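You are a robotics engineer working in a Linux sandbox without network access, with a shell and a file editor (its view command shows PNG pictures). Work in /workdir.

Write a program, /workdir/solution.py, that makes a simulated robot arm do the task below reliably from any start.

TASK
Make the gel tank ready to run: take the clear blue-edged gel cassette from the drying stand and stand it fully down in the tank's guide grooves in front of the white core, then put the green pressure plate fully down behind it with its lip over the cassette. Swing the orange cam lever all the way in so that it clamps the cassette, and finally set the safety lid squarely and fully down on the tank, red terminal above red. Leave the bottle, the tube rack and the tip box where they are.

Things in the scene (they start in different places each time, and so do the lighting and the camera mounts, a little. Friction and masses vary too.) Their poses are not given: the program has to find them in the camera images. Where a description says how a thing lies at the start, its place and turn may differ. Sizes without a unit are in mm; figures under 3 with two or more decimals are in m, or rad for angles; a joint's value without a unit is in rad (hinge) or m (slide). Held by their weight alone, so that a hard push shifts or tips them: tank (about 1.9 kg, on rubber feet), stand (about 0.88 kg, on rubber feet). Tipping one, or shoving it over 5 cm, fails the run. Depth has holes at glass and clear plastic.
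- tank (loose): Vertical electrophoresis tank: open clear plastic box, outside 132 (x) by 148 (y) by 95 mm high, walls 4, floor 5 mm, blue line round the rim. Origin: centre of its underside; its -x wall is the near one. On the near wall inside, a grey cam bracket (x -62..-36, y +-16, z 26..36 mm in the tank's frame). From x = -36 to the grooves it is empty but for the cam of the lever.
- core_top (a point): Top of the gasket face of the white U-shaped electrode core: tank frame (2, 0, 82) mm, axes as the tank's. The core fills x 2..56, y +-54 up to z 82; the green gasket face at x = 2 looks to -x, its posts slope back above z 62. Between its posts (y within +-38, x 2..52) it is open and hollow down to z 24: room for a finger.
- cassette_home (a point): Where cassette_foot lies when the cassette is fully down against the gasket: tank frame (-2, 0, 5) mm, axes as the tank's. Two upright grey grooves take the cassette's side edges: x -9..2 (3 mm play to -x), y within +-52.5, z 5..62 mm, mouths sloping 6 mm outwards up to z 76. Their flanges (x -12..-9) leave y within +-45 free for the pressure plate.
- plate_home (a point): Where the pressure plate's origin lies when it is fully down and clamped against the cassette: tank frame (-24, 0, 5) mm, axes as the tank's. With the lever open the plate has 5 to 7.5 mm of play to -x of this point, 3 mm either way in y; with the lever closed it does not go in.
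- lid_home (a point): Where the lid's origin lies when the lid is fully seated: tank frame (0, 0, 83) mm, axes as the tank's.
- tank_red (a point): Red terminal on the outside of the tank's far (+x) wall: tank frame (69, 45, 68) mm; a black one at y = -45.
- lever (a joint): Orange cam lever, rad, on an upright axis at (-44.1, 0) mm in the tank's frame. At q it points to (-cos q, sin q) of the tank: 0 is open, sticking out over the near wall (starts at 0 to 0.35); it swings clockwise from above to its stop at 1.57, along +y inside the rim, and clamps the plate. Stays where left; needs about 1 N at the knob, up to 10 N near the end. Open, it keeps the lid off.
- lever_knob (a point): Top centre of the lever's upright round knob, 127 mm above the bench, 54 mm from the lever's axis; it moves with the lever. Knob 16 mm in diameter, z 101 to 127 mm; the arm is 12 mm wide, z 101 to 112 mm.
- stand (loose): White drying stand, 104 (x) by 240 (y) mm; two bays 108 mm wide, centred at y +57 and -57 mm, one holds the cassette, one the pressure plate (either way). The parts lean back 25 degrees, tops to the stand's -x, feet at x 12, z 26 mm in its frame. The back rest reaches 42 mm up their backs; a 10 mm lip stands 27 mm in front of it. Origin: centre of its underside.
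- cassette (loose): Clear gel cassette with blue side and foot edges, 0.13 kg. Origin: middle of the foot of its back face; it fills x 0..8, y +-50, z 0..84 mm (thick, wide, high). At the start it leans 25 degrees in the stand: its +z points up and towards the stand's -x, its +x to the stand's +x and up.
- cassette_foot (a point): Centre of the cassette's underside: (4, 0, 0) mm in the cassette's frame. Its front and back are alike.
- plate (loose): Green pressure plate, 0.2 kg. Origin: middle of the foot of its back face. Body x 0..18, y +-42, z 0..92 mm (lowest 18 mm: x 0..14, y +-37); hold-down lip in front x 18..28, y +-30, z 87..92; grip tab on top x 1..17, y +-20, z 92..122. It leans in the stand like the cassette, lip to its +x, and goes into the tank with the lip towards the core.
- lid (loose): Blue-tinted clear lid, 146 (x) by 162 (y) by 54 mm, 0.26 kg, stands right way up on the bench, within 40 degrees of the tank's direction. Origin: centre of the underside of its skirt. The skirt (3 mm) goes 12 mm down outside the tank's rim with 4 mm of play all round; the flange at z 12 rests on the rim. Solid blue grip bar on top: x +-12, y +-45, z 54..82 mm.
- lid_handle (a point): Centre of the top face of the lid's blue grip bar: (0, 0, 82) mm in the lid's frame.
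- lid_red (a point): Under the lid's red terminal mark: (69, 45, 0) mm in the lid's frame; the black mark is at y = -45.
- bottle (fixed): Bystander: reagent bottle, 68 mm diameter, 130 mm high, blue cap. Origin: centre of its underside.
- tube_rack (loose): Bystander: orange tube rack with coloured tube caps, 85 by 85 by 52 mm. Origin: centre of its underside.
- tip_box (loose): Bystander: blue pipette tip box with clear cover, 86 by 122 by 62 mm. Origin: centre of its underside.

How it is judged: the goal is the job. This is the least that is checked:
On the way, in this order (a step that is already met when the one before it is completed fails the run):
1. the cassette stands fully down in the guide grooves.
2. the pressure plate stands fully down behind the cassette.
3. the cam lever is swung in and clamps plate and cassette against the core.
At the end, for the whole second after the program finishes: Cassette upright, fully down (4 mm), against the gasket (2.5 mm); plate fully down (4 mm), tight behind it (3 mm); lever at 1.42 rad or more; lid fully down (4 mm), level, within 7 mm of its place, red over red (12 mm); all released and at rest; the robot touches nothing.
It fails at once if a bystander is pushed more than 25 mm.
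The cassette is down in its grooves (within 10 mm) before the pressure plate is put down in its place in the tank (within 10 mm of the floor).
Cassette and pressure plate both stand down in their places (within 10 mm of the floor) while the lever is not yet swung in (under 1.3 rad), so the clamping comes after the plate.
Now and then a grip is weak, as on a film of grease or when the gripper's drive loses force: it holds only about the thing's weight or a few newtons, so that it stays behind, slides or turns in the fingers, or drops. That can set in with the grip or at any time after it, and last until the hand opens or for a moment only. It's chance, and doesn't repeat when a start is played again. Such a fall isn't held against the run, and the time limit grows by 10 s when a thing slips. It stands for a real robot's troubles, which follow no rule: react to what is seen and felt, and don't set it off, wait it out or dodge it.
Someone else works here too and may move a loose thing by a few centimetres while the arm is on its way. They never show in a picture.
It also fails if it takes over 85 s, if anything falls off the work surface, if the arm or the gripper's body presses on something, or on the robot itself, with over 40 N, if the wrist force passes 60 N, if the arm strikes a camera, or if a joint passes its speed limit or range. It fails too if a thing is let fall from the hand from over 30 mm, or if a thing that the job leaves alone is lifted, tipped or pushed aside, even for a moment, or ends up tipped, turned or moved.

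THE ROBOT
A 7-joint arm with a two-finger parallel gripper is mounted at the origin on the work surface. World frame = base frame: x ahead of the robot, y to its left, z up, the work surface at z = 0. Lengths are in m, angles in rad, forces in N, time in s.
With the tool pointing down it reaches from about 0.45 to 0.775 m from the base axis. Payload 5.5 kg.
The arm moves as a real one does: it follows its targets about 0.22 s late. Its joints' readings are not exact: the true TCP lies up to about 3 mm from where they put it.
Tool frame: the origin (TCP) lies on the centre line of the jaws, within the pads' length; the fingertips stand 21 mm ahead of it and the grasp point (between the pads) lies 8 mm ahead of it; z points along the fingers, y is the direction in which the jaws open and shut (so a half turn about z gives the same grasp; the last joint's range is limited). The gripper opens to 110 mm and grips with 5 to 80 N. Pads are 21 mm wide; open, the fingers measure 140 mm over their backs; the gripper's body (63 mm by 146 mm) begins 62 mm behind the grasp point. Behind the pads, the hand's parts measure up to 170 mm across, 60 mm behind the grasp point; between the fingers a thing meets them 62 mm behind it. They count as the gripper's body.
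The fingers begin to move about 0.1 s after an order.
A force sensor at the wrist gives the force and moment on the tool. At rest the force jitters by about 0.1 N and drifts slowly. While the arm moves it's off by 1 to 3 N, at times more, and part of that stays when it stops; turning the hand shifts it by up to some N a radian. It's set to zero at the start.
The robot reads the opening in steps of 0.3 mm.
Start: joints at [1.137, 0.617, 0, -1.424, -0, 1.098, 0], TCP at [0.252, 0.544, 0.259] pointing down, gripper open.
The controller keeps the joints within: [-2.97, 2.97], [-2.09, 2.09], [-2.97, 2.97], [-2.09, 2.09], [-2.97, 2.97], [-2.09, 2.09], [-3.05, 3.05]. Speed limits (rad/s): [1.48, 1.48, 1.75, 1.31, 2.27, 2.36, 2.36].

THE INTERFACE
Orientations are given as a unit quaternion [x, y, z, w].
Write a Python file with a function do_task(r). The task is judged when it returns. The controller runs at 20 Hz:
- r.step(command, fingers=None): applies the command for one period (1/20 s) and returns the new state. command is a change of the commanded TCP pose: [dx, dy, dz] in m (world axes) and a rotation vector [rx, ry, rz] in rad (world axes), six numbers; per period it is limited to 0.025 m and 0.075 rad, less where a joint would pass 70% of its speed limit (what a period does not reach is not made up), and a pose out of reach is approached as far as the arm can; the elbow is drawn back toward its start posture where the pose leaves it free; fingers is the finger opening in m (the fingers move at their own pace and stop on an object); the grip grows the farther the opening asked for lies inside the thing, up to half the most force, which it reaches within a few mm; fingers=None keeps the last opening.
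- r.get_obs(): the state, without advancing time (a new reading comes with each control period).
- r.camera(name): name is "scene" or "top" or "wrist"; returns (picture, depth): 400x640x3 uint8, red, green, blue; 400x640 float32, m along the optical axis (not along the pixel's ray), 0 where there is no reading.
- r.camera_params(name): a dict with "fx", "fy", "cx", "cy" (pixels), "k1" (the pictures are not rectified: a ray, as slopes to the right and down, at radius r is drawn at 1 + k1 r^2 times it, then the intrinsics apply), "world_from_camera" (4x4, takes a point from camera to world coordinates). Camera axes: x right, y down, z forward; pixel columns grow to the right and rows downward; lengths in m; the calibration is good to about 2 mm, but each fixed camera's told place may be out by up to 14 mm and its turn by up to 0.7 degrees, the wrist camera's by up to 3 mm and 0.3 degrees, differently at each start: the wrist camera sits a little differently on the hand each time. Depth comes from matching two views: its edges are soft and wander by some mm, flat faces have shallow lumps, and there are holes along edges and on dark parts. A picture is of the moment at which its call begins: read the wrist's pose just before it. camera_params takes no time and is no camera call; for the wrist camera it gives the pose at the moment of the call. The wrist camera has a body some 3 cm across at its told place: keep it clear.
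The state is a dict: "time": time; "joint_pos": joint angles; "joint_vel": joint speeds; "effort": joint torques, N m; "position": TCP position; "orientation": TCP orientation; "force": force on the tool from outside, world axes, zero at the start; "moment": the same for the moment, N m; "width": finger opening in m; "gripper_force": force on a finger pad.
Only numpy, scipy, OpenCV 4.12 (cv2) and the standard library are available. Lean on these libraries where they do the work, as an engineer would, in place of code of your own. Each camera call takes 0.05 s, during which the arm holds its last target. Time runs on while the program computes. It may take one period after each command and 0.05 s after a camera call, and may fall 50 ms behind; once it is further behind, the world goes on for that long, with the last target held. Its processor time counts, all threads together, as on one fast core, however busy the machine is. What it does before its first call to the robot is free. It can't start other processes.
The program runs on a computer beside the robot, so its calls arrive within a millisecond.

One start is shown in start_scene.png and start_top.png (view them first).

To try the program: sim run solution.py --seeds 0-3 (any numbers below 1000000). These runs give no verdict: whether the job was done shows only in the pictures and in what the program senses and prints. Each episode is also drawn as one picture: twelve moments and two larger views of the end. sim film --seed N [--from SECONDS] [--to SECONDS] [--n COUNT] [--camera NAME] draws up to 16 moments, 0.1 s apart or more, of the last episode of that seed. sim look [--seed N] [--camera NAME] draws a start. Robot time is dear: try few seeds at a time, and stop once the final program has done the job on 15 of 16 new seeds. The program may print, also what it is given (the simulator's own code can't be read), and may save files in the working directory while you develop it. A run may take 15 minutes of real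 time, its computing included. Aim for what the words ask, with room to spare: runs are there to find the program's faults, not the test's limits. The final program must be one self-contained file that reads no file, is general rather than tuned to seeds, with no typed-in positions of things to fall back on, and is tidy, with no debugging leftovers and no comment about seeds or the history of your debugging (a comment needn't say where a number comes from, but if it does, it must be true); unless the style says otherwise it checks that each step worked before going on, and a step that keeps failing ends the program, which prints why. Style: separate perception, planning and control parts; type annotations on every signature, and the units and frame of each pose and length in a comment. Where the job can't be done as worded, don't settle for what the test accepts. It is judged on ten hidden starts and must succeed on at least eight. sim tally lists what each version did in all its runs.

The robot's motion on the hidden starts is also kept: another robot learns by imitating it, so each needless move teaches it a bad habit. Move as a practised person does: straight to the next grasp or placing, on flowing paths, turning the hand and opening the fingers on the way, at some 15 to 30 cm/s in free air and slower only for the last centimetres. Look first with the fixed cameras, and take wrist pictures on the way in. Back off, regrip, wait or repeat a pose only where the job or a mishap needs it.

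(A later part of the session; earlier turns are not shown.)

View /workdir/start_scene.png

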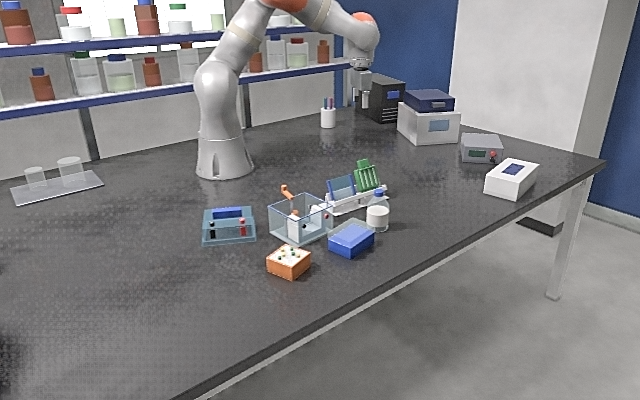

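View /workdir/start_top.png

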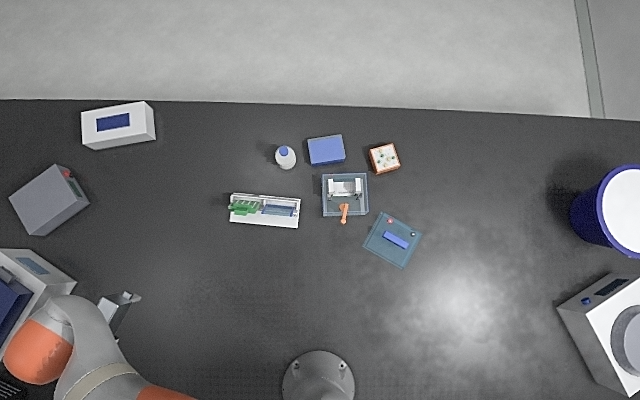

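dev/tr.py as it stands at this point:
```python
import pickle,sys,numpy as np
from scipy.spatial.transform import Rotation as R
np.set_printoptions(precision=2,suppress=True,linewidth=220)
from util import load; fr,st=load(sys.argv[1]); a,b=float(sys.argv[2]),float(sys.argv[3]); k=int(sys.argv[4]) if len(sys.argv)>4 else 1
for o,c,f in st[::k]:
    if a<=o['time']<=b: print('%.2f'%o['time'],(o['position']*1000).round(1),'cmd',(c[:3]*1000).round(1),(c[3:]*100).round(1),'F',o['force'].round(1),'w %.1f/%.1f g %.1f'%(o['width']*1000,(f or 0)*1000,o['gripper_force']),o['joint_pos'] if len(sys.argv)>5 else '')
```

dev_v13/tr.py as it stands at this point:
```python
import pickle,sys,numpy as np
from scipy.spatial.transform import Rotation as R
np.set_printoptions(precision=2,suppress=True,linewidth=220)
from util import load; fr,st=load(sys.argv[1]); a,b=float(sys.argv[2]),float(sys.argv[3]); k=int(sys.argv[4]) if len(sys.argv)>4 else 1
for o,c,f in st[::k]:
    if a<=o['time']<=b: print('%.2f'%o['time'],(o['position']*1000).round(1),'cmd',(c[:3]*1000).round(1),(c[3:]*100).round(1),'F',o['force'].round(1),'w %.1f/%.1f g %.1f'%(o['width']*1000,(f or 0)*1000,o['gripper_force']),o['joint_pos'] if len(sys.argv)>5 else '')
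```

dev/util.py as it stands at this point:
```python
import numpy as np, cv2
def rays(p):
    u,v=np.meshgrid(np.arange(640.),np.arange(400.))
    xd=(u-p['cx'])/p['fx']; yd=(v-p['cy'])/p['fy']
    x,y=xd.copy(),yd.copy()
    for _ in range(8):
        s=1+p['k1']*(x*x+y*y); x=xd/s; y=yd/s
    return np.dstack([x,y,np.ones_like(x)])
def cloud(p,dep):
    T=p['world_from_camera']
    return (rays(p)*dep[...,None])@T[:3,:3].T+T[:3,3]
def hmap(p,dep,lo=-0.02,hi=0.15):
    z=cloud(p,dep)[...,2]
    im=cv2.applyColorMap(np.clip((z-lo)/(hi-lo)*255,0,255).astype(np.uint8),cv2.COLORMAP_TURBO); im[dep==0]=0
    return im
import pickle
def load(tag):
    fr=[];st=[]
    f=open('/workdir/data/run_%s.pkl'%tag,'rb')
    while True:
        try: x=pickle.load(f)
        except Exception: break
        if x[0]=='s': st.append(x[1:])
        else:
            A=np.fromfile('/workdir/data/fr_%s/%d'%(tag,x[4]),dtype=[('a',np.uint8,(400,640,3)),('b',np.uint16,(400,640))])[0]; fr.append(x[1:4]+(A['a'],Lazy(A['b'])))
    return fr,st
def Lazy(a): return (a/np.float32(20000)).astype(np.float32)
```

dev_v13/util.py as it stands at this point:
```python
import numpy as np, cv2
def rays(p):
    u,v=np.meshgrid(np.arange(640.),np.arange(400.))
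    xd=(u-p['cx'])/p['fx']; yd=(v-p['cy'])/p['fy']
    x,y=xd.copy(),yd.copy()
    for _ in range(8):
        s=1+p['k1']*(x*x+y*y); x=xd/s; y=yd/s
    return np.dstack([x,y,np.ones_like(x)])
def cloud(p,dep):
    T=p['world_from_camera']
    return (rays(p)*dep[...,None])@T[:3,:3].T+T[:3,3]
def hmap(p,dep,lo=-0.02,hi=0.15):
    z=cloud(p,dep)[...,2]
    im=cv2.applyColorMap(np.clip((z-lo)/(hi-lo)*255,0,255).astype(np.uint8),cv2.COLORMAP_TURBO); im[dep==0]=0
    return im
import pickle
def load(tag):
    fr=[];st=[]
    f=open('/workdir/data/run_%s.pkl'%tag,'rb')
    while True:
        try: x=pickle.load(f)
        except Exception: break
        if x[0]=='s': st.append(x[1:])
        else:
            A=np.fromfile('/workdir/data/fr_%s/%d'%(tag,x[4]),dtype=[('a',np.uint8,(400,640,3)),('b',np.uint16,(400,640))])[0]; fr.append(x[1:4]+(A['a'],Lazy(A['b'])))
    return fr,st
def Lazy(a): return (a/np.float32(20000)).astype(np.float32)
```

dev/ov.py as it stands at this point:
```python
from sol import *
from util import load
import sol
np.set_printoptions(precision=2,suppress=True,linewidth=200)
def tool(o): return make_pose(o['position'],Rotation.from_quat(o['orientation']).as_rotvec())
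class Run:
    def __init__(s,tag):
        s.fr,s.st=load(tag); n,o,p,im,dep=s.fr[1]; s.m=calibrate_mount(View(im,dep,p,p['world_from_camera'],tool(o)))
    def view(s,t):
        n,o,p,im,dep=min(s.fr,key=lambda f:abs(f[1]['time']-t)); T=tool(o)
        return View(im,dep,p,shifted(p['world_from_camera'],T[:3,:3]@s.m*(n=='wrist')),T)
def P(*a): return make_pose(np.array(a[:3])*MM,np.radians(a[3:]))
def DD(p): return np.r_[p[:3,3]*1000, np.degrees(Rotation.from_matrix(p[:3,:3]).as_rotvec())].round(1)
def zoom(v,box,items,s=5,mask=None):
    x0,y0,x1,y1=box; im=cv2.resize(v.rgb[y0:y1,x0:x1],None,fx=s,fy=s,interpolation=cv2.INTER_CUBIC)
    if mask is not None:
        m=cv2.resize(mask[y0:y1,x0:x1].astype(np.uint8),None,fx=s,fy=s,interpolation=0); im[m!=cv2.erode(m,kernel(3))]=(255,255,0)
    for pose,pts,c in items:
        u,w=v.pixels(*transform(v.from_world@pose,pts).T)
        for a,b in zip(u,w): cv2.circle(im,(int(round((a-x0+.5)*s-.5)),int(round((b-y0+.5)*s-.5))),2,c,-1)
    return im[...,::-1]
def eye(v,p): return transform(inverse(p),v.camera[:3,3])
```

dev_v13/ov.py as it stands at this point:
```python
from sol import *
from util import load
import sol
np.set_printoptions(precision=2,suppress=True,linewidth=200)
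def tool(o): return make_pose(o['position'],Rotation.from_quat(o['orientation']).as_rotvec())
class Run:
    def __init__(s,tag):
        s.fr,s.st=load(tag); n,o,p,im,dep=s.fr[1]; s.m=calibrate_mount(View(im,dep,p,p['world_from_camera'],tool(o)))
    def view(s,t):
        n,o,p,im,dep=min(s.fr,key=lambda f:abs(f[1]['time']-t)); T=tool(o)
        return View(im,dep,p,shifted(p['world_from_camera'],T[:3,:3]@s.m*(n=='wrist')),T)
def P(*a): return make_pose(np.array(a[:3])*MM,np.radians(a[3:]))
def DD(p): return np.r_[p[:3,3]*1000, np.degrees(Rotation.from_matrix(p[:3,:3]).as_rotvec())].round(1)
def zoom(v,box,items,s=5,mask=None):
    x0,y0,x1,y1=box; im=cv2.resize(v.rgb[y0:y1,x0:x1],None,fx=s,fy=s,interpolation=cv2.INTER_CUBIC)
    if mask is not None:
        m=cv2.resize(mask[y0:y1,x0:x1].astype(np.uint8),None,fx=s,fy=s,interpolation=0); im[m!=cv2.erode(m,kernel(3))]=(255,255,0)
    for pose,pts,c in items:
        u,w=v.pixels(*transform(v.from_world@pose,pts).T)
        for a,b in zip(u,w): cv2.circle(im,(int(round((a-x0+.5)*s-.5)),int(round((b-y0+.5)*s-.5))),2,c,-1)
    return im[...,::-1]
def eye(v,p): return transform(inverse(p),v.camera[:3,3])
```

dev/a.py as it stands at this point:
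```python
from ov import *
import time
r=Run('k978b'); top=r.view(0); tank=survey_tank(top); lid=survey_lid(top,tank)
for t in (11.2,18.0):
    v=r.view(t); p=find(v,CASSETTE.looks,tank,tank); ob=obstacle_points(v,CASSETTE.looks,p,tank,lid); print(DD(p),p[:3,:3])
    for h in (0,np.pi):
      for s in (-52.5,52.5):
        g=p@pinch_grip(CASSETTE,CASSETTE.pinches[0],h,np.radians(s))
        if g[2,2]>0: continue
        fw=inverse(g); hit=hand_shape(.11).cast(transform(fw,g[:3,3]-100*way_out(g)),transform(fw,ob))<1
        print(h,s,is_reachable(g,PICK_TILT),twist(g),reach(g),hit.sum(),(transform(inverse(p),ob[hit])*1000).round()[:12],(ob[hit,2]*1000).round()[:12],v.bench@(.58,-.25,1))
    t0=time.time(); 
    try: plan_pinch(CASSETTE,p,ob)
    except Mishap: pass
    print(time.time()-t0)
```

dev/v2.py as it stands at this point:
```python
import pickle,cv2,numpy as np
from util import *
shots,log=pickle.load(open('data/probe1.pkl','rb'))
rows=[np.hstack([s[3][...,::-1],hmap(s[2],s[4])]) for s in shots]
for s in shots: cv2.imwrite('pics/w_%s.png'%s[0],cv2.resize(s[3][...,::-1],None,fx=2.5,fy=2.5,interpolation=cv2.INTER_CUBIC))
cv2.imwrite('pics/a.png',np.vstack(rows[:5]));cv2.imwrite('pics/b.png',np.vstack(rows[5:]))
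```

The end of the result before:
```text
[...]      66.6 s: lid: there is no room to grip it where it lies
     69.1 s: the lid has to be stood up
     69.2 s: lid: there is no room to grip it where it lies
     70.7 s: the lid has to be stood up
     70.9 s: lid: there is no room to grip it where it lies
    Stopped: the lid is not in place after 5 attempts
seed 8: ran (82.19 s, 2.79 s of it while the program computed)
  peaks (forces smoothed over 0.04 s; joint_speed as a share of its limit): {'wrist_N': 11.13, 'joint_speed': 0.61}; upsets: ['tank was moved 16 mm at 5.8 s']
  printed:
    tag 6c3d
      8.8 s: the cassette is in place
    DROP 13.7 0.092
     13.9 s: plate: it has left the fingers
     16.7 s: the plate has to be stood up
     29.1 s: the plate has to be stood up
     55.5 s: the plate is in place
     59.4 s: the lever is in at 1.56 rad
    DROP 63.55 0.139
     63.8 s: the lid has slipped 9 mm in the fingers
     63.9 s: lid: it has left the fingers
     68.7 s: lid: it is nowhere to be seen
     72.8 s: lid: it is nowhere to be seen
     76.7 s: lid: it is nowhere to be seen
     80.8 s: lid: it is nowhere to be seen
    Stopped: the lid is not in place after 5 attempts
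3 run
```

```bash
cd /workdir; for t in 978b 7618 2f16 6c3d; do grep -E "look_down|DROP|pinch|let_go|s: " data/log_$t.txt | cut -c1-200 | head -22; echo; done; python3 dev/tr.py 978b 21.5 22.8 1 j;  cat > dev/mf.py <<'E'
import sys,cv2,numpy as np
from util import load
T=[]
for a in sys.argv[1:]:
    tag,t=a.split(':'); fr,_=load(tag); f=min(fr,key=lambda f:abs(f[1]['time']-float(t))); im=f[3][:330,:,::-1].copy(); cv2.putText(im,tag+' %.2f'%f[1]['time'],(5,20),0,0.6,(0,255,255),2); T.append(im)
while len(T)%3: T.append(T[0]*0)
cv2.imwrite('pics/a.png',np.vstack([np.hstack(T[i:i+3]) for i in range(0,len(T),3)]))
E
python3 dev/mf.py 978b:22 931d:16.5 931d:18 2f16:64.6 6c3d:66 6c3d:67.3 7618:8.5 7618:23 7618:40
```

View /workdir/pics/a.png

```text
DROP 7.6917 0.328
  7.9 s: cassette: it has left the fingers
# 10.74 look_down  [ 605.8 -178.1   -3.4   72.2  -67.4   71.8] [0.56, 1.0, 1.0, 1.0, 1.0, 1.0]
# 11.73 look_down  [ 605.4 -177.2   -3.5   71.5  -67.5   71.6] [0.0, 0.0, 1.0, 1.0, 1.0, 1.0]
 11.7 s: the cassette has to be stood up
# 17.50 pinch None [  68.     0.1   22.2  127.3   -0.1 -127.2] [ 420.7 -354.3    0.2   39.   -83.7   39. ] [-0.33  1.08 -0.09 -1.26  0.11  0.81  1.08] [1.0]

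DROP 5.4083 0.129
  5.8 s: cassette: it has left the fingers
# 8.62 look_down  [544.5 -61.2  91.   50.2  73.7 -35.1] [0.96, 0.74, 0.74, 0.62, 0.62]
  8.6 s: the cassette has to be stood up
# 13.26 pinch None [  24.9    0.3   46.6   -0.  -135.     0.2] [453.9 310.6   0.    0.    0.  -55.6] [-0.45  1.03  0.1  -1.25  0.41  1.31  0.32] [0.83, 0.84]
# 21.56 let_go None [-32.9 410.2  -5.8   0.1   0.1 -63.5] [453.6 310.4  -3.    0.1   0.1 -55.6] []
# 23.21 look_down  [460.4 299.1  -1.9 -43.2 -83.3 -42.2] [0.0, 0.0, 1.0, 1.0, 1.0, 1.0]
 23.2 s: the cassette has to be stood up
# 29.93 pinch None [  35.2   -0.3   68.8 -166.3   -0.1   68.8] [453.9 310.6   0.    0.    0.  124.4] [ 1.19  1.15 -0.25 -1.43 -0.57  1.04 -0.73] [1.0]
# 38.67 let_go None [-32.7 410.2  -5.2   0.   -0.1 116.5] [453.9 310.4  -2.3   0.   -0.1 124.5] []
# 40.33 look_down  [457.5 304.1   5.9 -94.1  50.   93.8] [0.0, 0.0, 1.0, 1.0, 1.0, 1.0]
 40.3 s: the cassette has to be stood up
# 47.09 pinch None [  40.9   -0.3   63.2    0.1 -135.    -0.1] [453.9 310.6   0.    0.    0.  -55.6] [ 1.19  1.15 -0.24 -1.41 -0.55  1.05 -0.74] [1.0]
# 55.49 let_go None [-32.6 410.2  -3.7   0.    0.  -63.5] [453.9 310.4  -0.9   0.    0.  -55.5] []
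 55.5 s: cassette: it will not stand up
# 66.09 let_go None [-0.2  0.3 -0.2 -0.  -0.  -0.2] [542.9 -90.7   2.5  -0.   -0.    8. ] []
 66.1 s: the cassette is in place

# 10.05 let_go None [ 0.  -0.   1.3 -0.  -0.2 -0. ] [507.6 -32.1   3.6  -0.   -0.2   2.5] []
 10.1 s: the cassette is in place
 13.9 s: the plate has slipped 11 mm in the fingers
DROP 14.8 0.094
 15.1 s: plate: it has left the fingers
# 16.80 look_down  [476.6 -38.7  98.8 -24.   77.1  20.1] [1.0, 0.97, 0.94, 0.23, 0.46]
 16.8 s: the plate has to be stood up
# 21.08 pinch None [  68.1   -0.    96.    -0.1 -142.4   -0.1] [ 453.9 -310.6    0.     0.     0.    55.6] [ 0.21  1.19 -0.12 -0.91 -0.19  1.72 -0.29] [0.9]
# 28.53 let_go None [ -45.7 -275.4   -5.7   -0.1    0.1   52.8] [ 454.  -310.7   -3.2   -0.1    0.1   55.5] []
# 30.08 look_down  [ 472.9 -281.8   12.6  -39.1   75.1   45.4] [0.97, 1.0, 0.99, 0.54, 0.26]
# 31.06 look_down  [ 473.5 -282.3   12.8  -39.2   75.    45.2] [0.98, 1.0, 0.96, 0.44, 0.33]
 31.1 s: the plate has to be stood up
# 36.47 pinch None [  30.3    0.1   31.1   -0.1 -127.6    0.1] [ 453.9 -310.6    0.     0.     0.    55.6] [-0.1   1.03 -0.22 -1.51 -0.39  0.85 -0.9 ] [1.0]
# 43.62 let_go None [ -43.8 -276.5   -5.5   -0.1    0.    53.1] [ 454.2 -311.    -3.    -0.1    0.    55.6] []
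# 51.67 let_go None [-0.1 -0.4 -0.1 -0.  -0.   0.2] [486.8 -32.8   2.3  -0.   -0.    2.8] []
 51.7 s: the plate is in place
 55.8 s: the lever is in at 1.56 rad
DROP 60.9667 0.134
 61.2 s: lid: it has left the fingers
# 63.77 look_down  [479.7  67.8  63.7 -51.5 -15.1  33.3] [0.91, 0.86, 0.86, 0.79, 0.79]
# 64.77 look_down  [482.1  68.5  62.5 -51.1 -16.4  34.9] [0.97, 0.77, 0.77, 0.73, 0.73]
 64.8 s: the lid has to be stood up

# 8.70 let_go None [ 0.1  0.3  1.1  0.  -0.2  0.1] [535.9  10.7   3.4   0.1  -0.2   8.5] []
  8.8 s: the cassette is in place
DROP 13.7 0.092
 13.9 s: plate: it has left the fingers
# 15.60 look_down  [550.4 -22.2 106.1  17.  -91.2  -4.1] [1.0, 0.45, 0.8, 0.45, 0.5]
# 16.70 look_down  [549.9 -22.8 104.9  16.6 -90.9  -4.9] [1.0, 1.0, 0.57, 0.32, 0.75]
 16.7 s: the plate has to be stood up
# 20.45 pinch None [-71.8  -0.1  22.6  -0.   90.   -0.1] [453.9 310.6   0.  -43.4 -82.2 -43.4] [-0.27  0.63  0.09 -1.87  0.29  0.7  -0.55] [0.97]
# 27.70 let_go None [-16.4 309.9  -5.1 -49.6 -79.7 -49.6] [453.9 310.3  -3.  -43.3 -82.3 -43.3] []
# 29.05 look_down  [454.5 308.3  -2.1 -43.2 -82.5 -42.6] [0.0, 0.0, 0.99, 0.98, 0.56, 0.57]
 29.1 s: the plate has to be stood up
# 35.70 pinch None [ 66.1  -0.2  99.3 166.3   0.2 -68.9] [420.7 354.3   0.    0.    0.  130.1] [ 1.24  1.18 -0.22 -1.33 -0.52  1.13 -0.72] [0.84, 0.84]
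# 43.95 let_go None [-43.2 357.7  -3.4   0.    0.1 121.9] [420.4 353.8  -1.3   0.    0.1 130.2] []
# 55.40 let_go None [-0.1 -0.2  0.1  0.  -0.   0.1] [515.2   6.7   2.4   0.   -0.    8.6] []
 55.5 s: the plate is in place
 59.4 s: the lever is in at 1.56 rad
DROP 63.55 0.139
 63.8 s: the lid has slipped 9 mm in the fingers
 63.9 s: lid: it has left the fingers
# 66.45 look_down None [ 528.7 -219.2   -2.9    0.     0.    -4.5] [0.94, 0.27, 0.27, 0.56, 0.56]
# 67.48 look_down None [ 528.7 -219.2   -2.9    0.     0.    -4.5] [0.93]
# 68.48 look_down None [ 528.7 -219.2   -2.9    0.     0.    -4.5] [0.94, 0.92, 0.92, 0.92, 0.92]

21.50 [ 376.5 -406.2   24.1] cmd [ 0.  -0.  -0.2] [-0.  0. -0.] F [-0.9  1.3 -1.2] w 99.9/99.7 g 10.8 [-0.75  0.91 -0.1  -1.64  0.14  0.6   1.35]
21.55 [ 376.5 -406.2   23.7] cmd [ 0.  -0.  -0.2] [-0.  0. -0.] F [-0.7  1.7 -1.2] w 99.9/99.7 g 10.8 [-0.76  0.91 -0.09 -1.64  0.13  0.6   1.35]
21.60 [ 376.5 -406.2   23.3] cmd [ 0.  -0.  -0.2] [-0. -0.  0.] F [-0.8  1.2 -1.5] w 99.9/99.7 g 10.8 [-0.76  0.91 -0.09 -1.64  0.13  0.6   1.35]
21.65 [ 376.5 -406.2   23.1] cmd [ 0.  -0.  -0.2] [-0. -0.  0.] F [-0.7  1.5 -1.3] w 99.9/99.7 g 10.8 [-0.76  0.91 -0.09 -1.64  0.13  0.6   1.35]
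21.70 [ 376.5 -406.2   22.8] cmd [ 0.  -0.  -0.2] [-0. -0.  0.] F [-0.6  1.2 -1.2] w 99.9/99.7 g 10.8 [-0.76  0.91 -0.09 -1.64  0.13  0.6   1.35]
21.75 [ 376.5 -406.2   22.6] cmd [ 0.  -0.  -0.2] [-0. -0.  0.] F [-0.6  1.3 -1.2] w 99.9/99.7 g 10.8 [-0.76  0.91 -0.09 -1.64  0.12  0.6   1.35]
21.80 [ 376.5 -406.2   22.4] cmd [ 0.  -0.  -0.2] [-0. -0.  0.] F [-0.6  1.4 -1.2] w 99.9/99.7 g 10.8 [-0.76  0.91 -0.09 -1.64  0.12  0.6   1.36]
21.85 [ 376.5 -406.2   22.1] cmd [ 0.  -0.  -0.2] [-0. -0.  0.] F [-0.6  1.3 -1.3] w 99.9/99.7 g 10.8 [-0.76  0.91 -0.08 -1.64  0.12  0.6   1.36]
21.90 [ 376.5 -406.2   21.9] cmd [ 0.  -0.  -0.2] [-0. -0.  0.] F [-0.6  1.5 -1.1] w 99.9/99.7 g 10.8 [-0.76  0.92 -0.08 -1.64  0.12  0.6   1.36]
21.95 [ 376.5 -406.2   21.7] cmd [ 0.  -0.  -0.2] [-0. -0.  0.] F [-0.6  1.3 -1.4] w 99.9/99.7 g 10.8 [-0.76  0.92 -0.08 -1.64  0.12  0.6   1.36]
22.00 [ 376.5 -406.2   21.5] cmd [ 0.  -0.  -0.2] [-0. -0.  0.] F [-0.6  1.2 -1.3] w 99.9/99.7 g 10.8 [-0.77  0.92 -0.08 -1.64  0.11  0.6   1.36]
22.05 [ 376.5 -406.2   21.3] cmd [ 0.  -0.  -0.2] [-0. -0.  0.] F [-0.5  1.1 -1.4] w 99.9/99.7 g 10.8 [-0.77  0.92 -0.08 -1.64  0.11  0.6   1.36]
22.10 [ 376.5 -406.2   21.1] cmd [ 0.  -0.  -0.2] [ 0. -0.  0.] F [-0.6  1.4 -1.3] w 99.9/99.7 g 10.8 [-0.77  0.92 -0.08 -1.64  0.11  0.6   1.36]
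22.15 [ 376.5 -406.2   20.9] cmd [ 0.  -0.  -0.2] [ 0. -0.  0.] F [-0.7  1.4 -1.3] w 99.9/99.7 g 10.8 [-0.77  0.92 -0.08 -1.64  0.11  0.6   1.37]
22.20 [ 376.5 -406.2   20.7] cmd [ 0.  -0.  -0.2] [-0. -0.  0.] F [-0.7  1.2 -1.1] w 99.9/99.7 g 10.8 [-0.77  0.92 -0.07 -1.64  0.11  0.6   1.37]
22.25 [ 376.5 -406.2   20.5] cmd [ 0.  -0.  -0.2] [-0. -0.  0.] F [-0.5  1.4 -1.3] w 99.9/99.7 g 10.8 [-0.77  0.92 -0.07 -1.64  0.11  0.6   1.37]
22.30 [ 376.5 -406.2   20.3] cmd [ 0.  -0.  -0.2] [-0. -0.  0.] F [-0.6  1.4 -1.2] w 99.9/99.7 g 10.8 [-0.77  0.92 -0.07 -1.64  0.1   0.59  1.37]
22.35 [ 376.5 -406.2   20.1] cmd [ 0.   0.  -0.2] [-0. -0.  0.] F [-0.6  1.2 -1. ] w 99.9/99.7 g 10.8 [-0.77  0.92 -0.07 -1.64  0.1   0.59  1.37]
22.40 [ 376.5 -406.2   19.9] cmd [ 0.  -0.  -0.2] [-0. -0.  0.] F [-0.8  1.5 -1.2] w 99.9/99.7 g 10.8 [-0.77  0.92 -0.07 -1.64  0.1   0.59  1.37]
22.45 [ 376.5 -406.2   19.7] cmd [ 0.   0.  -0.2] [-0. -0.  0.] F [-0.6  1.3 -1.4] w 99.9/99.7 g 10.8 [-0.77  0.92 -0.07 -1.64  0.1   0.59  1.37]
22.50 [ 376.5 -406.2   19.5] cmd [ 0.  -0.  -0.2] [-0. -0.  0.] F [-0.8  1.3 -1.3] w 99.9/99.7 g 10.8 [-0.78  0.92 -0.07 -1.64  0.1   0.59  1.37]
22.55 [ 376.5 -406.2   19.3] cmd [ 0.  -0.  -0.2] [-0. -0.  0.] F [-0.7  1.3 -1.3] w 99.9/99.7 g 10.8 [-0.78  0.92 -0.07 -1.64  0.1   0.59  1.38]
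22.60 [ 376.5 -406.2   19.1] cmd [ 0.   0.  -0.2] [-0. -0.  0.] F [-0.7  1.5 -1. ] w 99.9/99.7 g 10.8 [-0.78  0.92 -0.06 -1.64  0.09  0.59  1.38]
22.65 [ 376.5 -406.2   19. ] cmd [-0.   0.  -0.3] [-0. -0.  0.] F [-2.6  3.1 10.3] w 99.9/110.0 g 11.9 [-0.78  0.92 -0.06 -1.64  0.09  0.59  1.38]
22.70 [ 376.5 -406.2   19. ] cmd [0. 0. 0.] [0. 0. 0.] F [-5.1  5.8 20.1] w 99.9/110.0 g 15.2 [-0.78  0.92 -0.06 -1.64  0.09  0.59  1.38]
```

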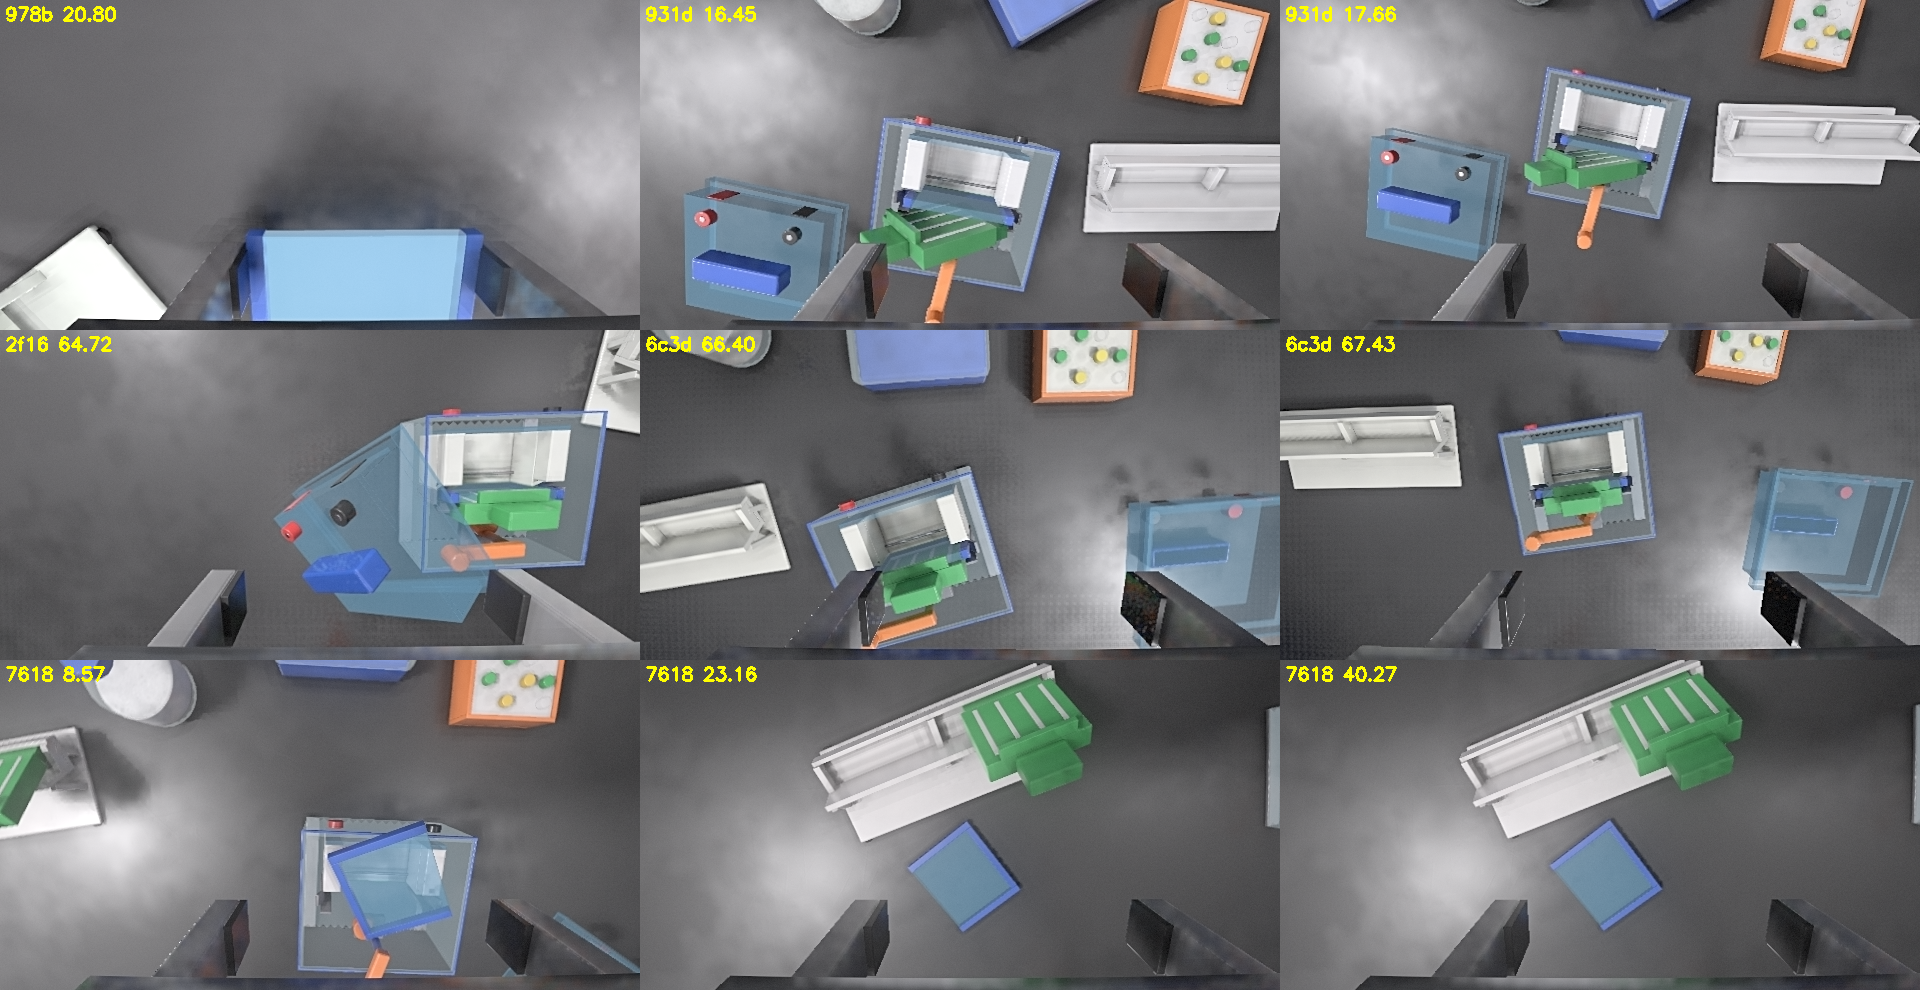

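```bash
cd /workdir; cat > dev/a.py <<'E'
from ov import *
import re
for tag,part in (('7618',CASSETTE),('2f16',PLATE),('6c3d',PLATE),('978b',CASSETTE)):
    r=Run(tag)
    for l in open('data/log_%s.txt'%tag):
        m=re.match(r'# (\S+) pinch None \[([^\]]*)\]',l)
        if not m: continue
        t=float(m[1]); h=P(*map(float,m[2].split())); out=[]
        for f in r.fr:
            if t<f[1]['time']<t+7:
                v=r.view(f[1]['time']); g=v.tool@h
                p,a=fit(v,part.looks.see(v,g),g,v.tool@JAW_AXES,IN_HAND)
                out.append('%.1f(%d,%.1f)'%(np.degrees(turn_between(g,p)@v.tool[:3,1]),a*100,distance(p,g)*1000))
        print(tag,t,' '.join(out[::2]))
r=Run('931d'); top=r.view(0); tank=survey_tank(top)
for t in (16.45,17.66):
    v=r.view(t); tank=locate(v,see_tank,v.on_bench(tank),ON_BENCH); L=PLATE.looks
    mask = cv2.morphologyEx(L.colour(v).astype(np.uint8), cv2.MORPH_CLOSE, kernel(5)) > 0
    pts=scene_points(v, cv2.erode(mask.astype(np.uint8), kernel(3)) > 0, 3 * MM)
    for g in clusters(pts):
        print(len(g),np.ptp(g,axis=0))
        for w in ways_to_lie(L.solid,g,v.camera[:3,3]):
            p,s=settle(L.solid,thinned(g,80),w); print(DD(p),round(s,2),round(share_on(v,L.solid,p,mask),2),fit(v,L.see(v,p),p,make_pose(g.mean(0)),DISTURBED)[1])
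E
python3 dev/a.py
```

```text
7618 13.26 -0.1(79,1.2) -7.0(95,5.2) -14.9(98,11.5) -14.4(98,10.9) -14.3(90,10.9) -15.1(96,11.9) -14.6(94,11.2) -14.3(91,11.0) -14.2(92,10.9) -12.9(94,9.7)
7618 29.93 0.1(67,3.1) -0.9(88,1.0) -1.2(81,1.1) -7.6(50,7.9) -14.8(90,18.1) -14.1(98,17.3) -13.6(100,16.8) -13.5(100,16.6) -13.1(100,16.2) -13.4(91,16.5) -13.1(100,16.0) -10.7(100,13.3)
7618 47.09 -0.4(67,1.8) -1.1(88,1.6) -1.3(82,1.7) -1.2(65,1.6) -1.2(83,1.6) -0.9(97,1.5) -0.7(97,1.3) -0.5(100,1.5) -0.6(100,1.0) -0.6(100,1.6) -0.6(100,1.3) -0.6(100,1.2)
2f16 21.08 -0.1(85,0.5) -8.3(100,16.6) -8.5(100,16.9) -9.0(100,18.0) -9.1(90,18.2) -8.0(95,16.4) -8.1(100,16.5) -8.2(100,16.6) -8.3(100,16.7)
2f16 36.47 0.0(92,0.2) 0.2(92,0.2) 0.1(92,0.2) 0.1(92,0.2) -0.2(91,0.6) -0.2(91,0.6) -0.3(90,0.7) -0.2(90,0.6)
6c3d 20.45 0.5(92,0.4) 0.5(92,0.4) 0.6(93,0.4) 0.6(78,0.5) 0.7(80,0.3) 0.6(80,0.2) 0.5(80,0.2) 0.7(78,0.3)
6c3d 35.7 0.0(0,0.0) 0.0(0,0.0) 0.0(0,0.0) 0.0(0,0.0) 0.0(0,0.0) -0.4(91,0.8) 0.0(0,0.0) -0.7(92,0.9) 0.0(0,0.0) 0.0(0,0.0) -0.2(100,0.9) 0.1(100,1.0)
978b 17.5 0.1(69,0.4) -0.5(74,0.6) -1.1(74,0.5) -1.1(76,1.0) -0.9(75,0.9) -0.7(74,0.6) -0.5(72,0.6)
1012 [0.03 0.12 0.08]
[ 531.    33.9  119.6 -110.7   -2.6   -7.5] 0.6 0.9 0.5
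[545.8  30.2 123.  -10.1 130.8  91. ] 0.29 0.89 0.5306122448979592
[ 567.9  152.3   97.5   28.1  107.2 -127.5] 0.36 0.85 0.43902439024390244
[540.7 142.7  65.8  68.   -6.3   1.5] 0.64 0.95 0.47191011235955055
44 [0.02 0.03 0.01]
[ 716.4 -156.5   44.    -0.4 -132.4   42.5] 0.64 0.08 0.4583333333333333
[ 704.2 -146.    47.8  116.1  -60.9  -30.5] 0.34 0.08 0.30952380952380953
[ 627.9 -206.4  -25.5  -49.6   23.5  -49.6] 0.25 0.15 0.3673469387755102
[ 640.3 -218.5  -28.9   60.1   51.9  156. ] 0.68 0.08 0.2833333333333333
[ 642.9 -132.    28.    67.5   58.1   -6.9] 0.93 0.1 0.4090909090909091
[ 668.7 -187.1   83.8 -152.4  -50.5  -54.2] 0.82 0.02 0.14516129032258066
[ 679.9 -178.6   95.1  -44.8  134.9   13.9] 0.82 0.03 0.40625
[ 726.7 -222.5   13.8  -17.7  -98.2  -67.1] 0.89 0.06 0.21568627450980393
[ 742.9 -135.3    0.    48.6   14.  -136.3] 0.82 0.14 0.3116883116883117
[ 715.3 -230.2   30.1  -97.2    7.4   62.5] 0.93 0.08 0.21212121212121213
[ 655.7 -123.3    9.5   83.   -80.7  118. ] 0.89 0.03 0.25925925925925924
[ 731.6 -143.9  -11.4   10.9  -37.8   35.2] 0.82 0.07 0.1095890410958904
[ 683.3 -222.4   58.8  -64.3 -133.1  -67. ] 0.59 0.0 0.10714285714285714
[ 747.4 -206.1   49.1  -77.7  101.2  124.4] 0.82 0.02 0.08823529411764706
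[ 638.9 -214.6  -32.1  -68.5  -22.4 -129.4] 0.95 0.12 0.0
[ 635.6 -216.1  -28.2  -14.5   43.3   33.8] 0.93 0.05 0.6071428571428571
[ 664.1 -116.3   34.7   94.    -2.1   58.6] 0.82 0.02 0.08235294117647059
[ 691.8 -127.   -16.8   22.4  -59.4  117.9] 0.59 0.03 0.13392857142857142
[ 727.2 -167.8  -20.1   20.4  -27.7  -15.5] 0.41 0.06 0.29213483146067415
[ 666.7 -200.6   80.6 -153.6   21.6  -38.5] 0.41 0.2 0.46551724137931033
[ 736.1 -214.7   37.7  -72.6  -55.6   -2. ] 0.82 0.02 0.0958904109589041
[ 675.3 -107.7   46.     2.2   99.5  -81. ] 0.82 0.1 0.125
[ 717.2 -153.2   38.4   37.3 -119.7   22.5] 0.89 0.12 0.4090909090909091
[ 705.  -161.4   55.9  146.5   47.5  -60.2] 0.93 0.08 0.375
823 [0.03 0.13 0.07]
[534.9  28.  100.8 -88.4  -5.6  -6.9] 0.55 0.93 0.8181818181818182
[549.5  33.3 111.7  -1.8 126.2 117.9] 0.38 0.95 0.6140350877192983
[ 554.1  149.3  108.     8.4  125.2 -122.2] 0.59 0.94 0.7363636363636363
[536.1 154.  102.2  89.1  -9.7   8.9] 0.51 0.91 0.6896551724137931
```

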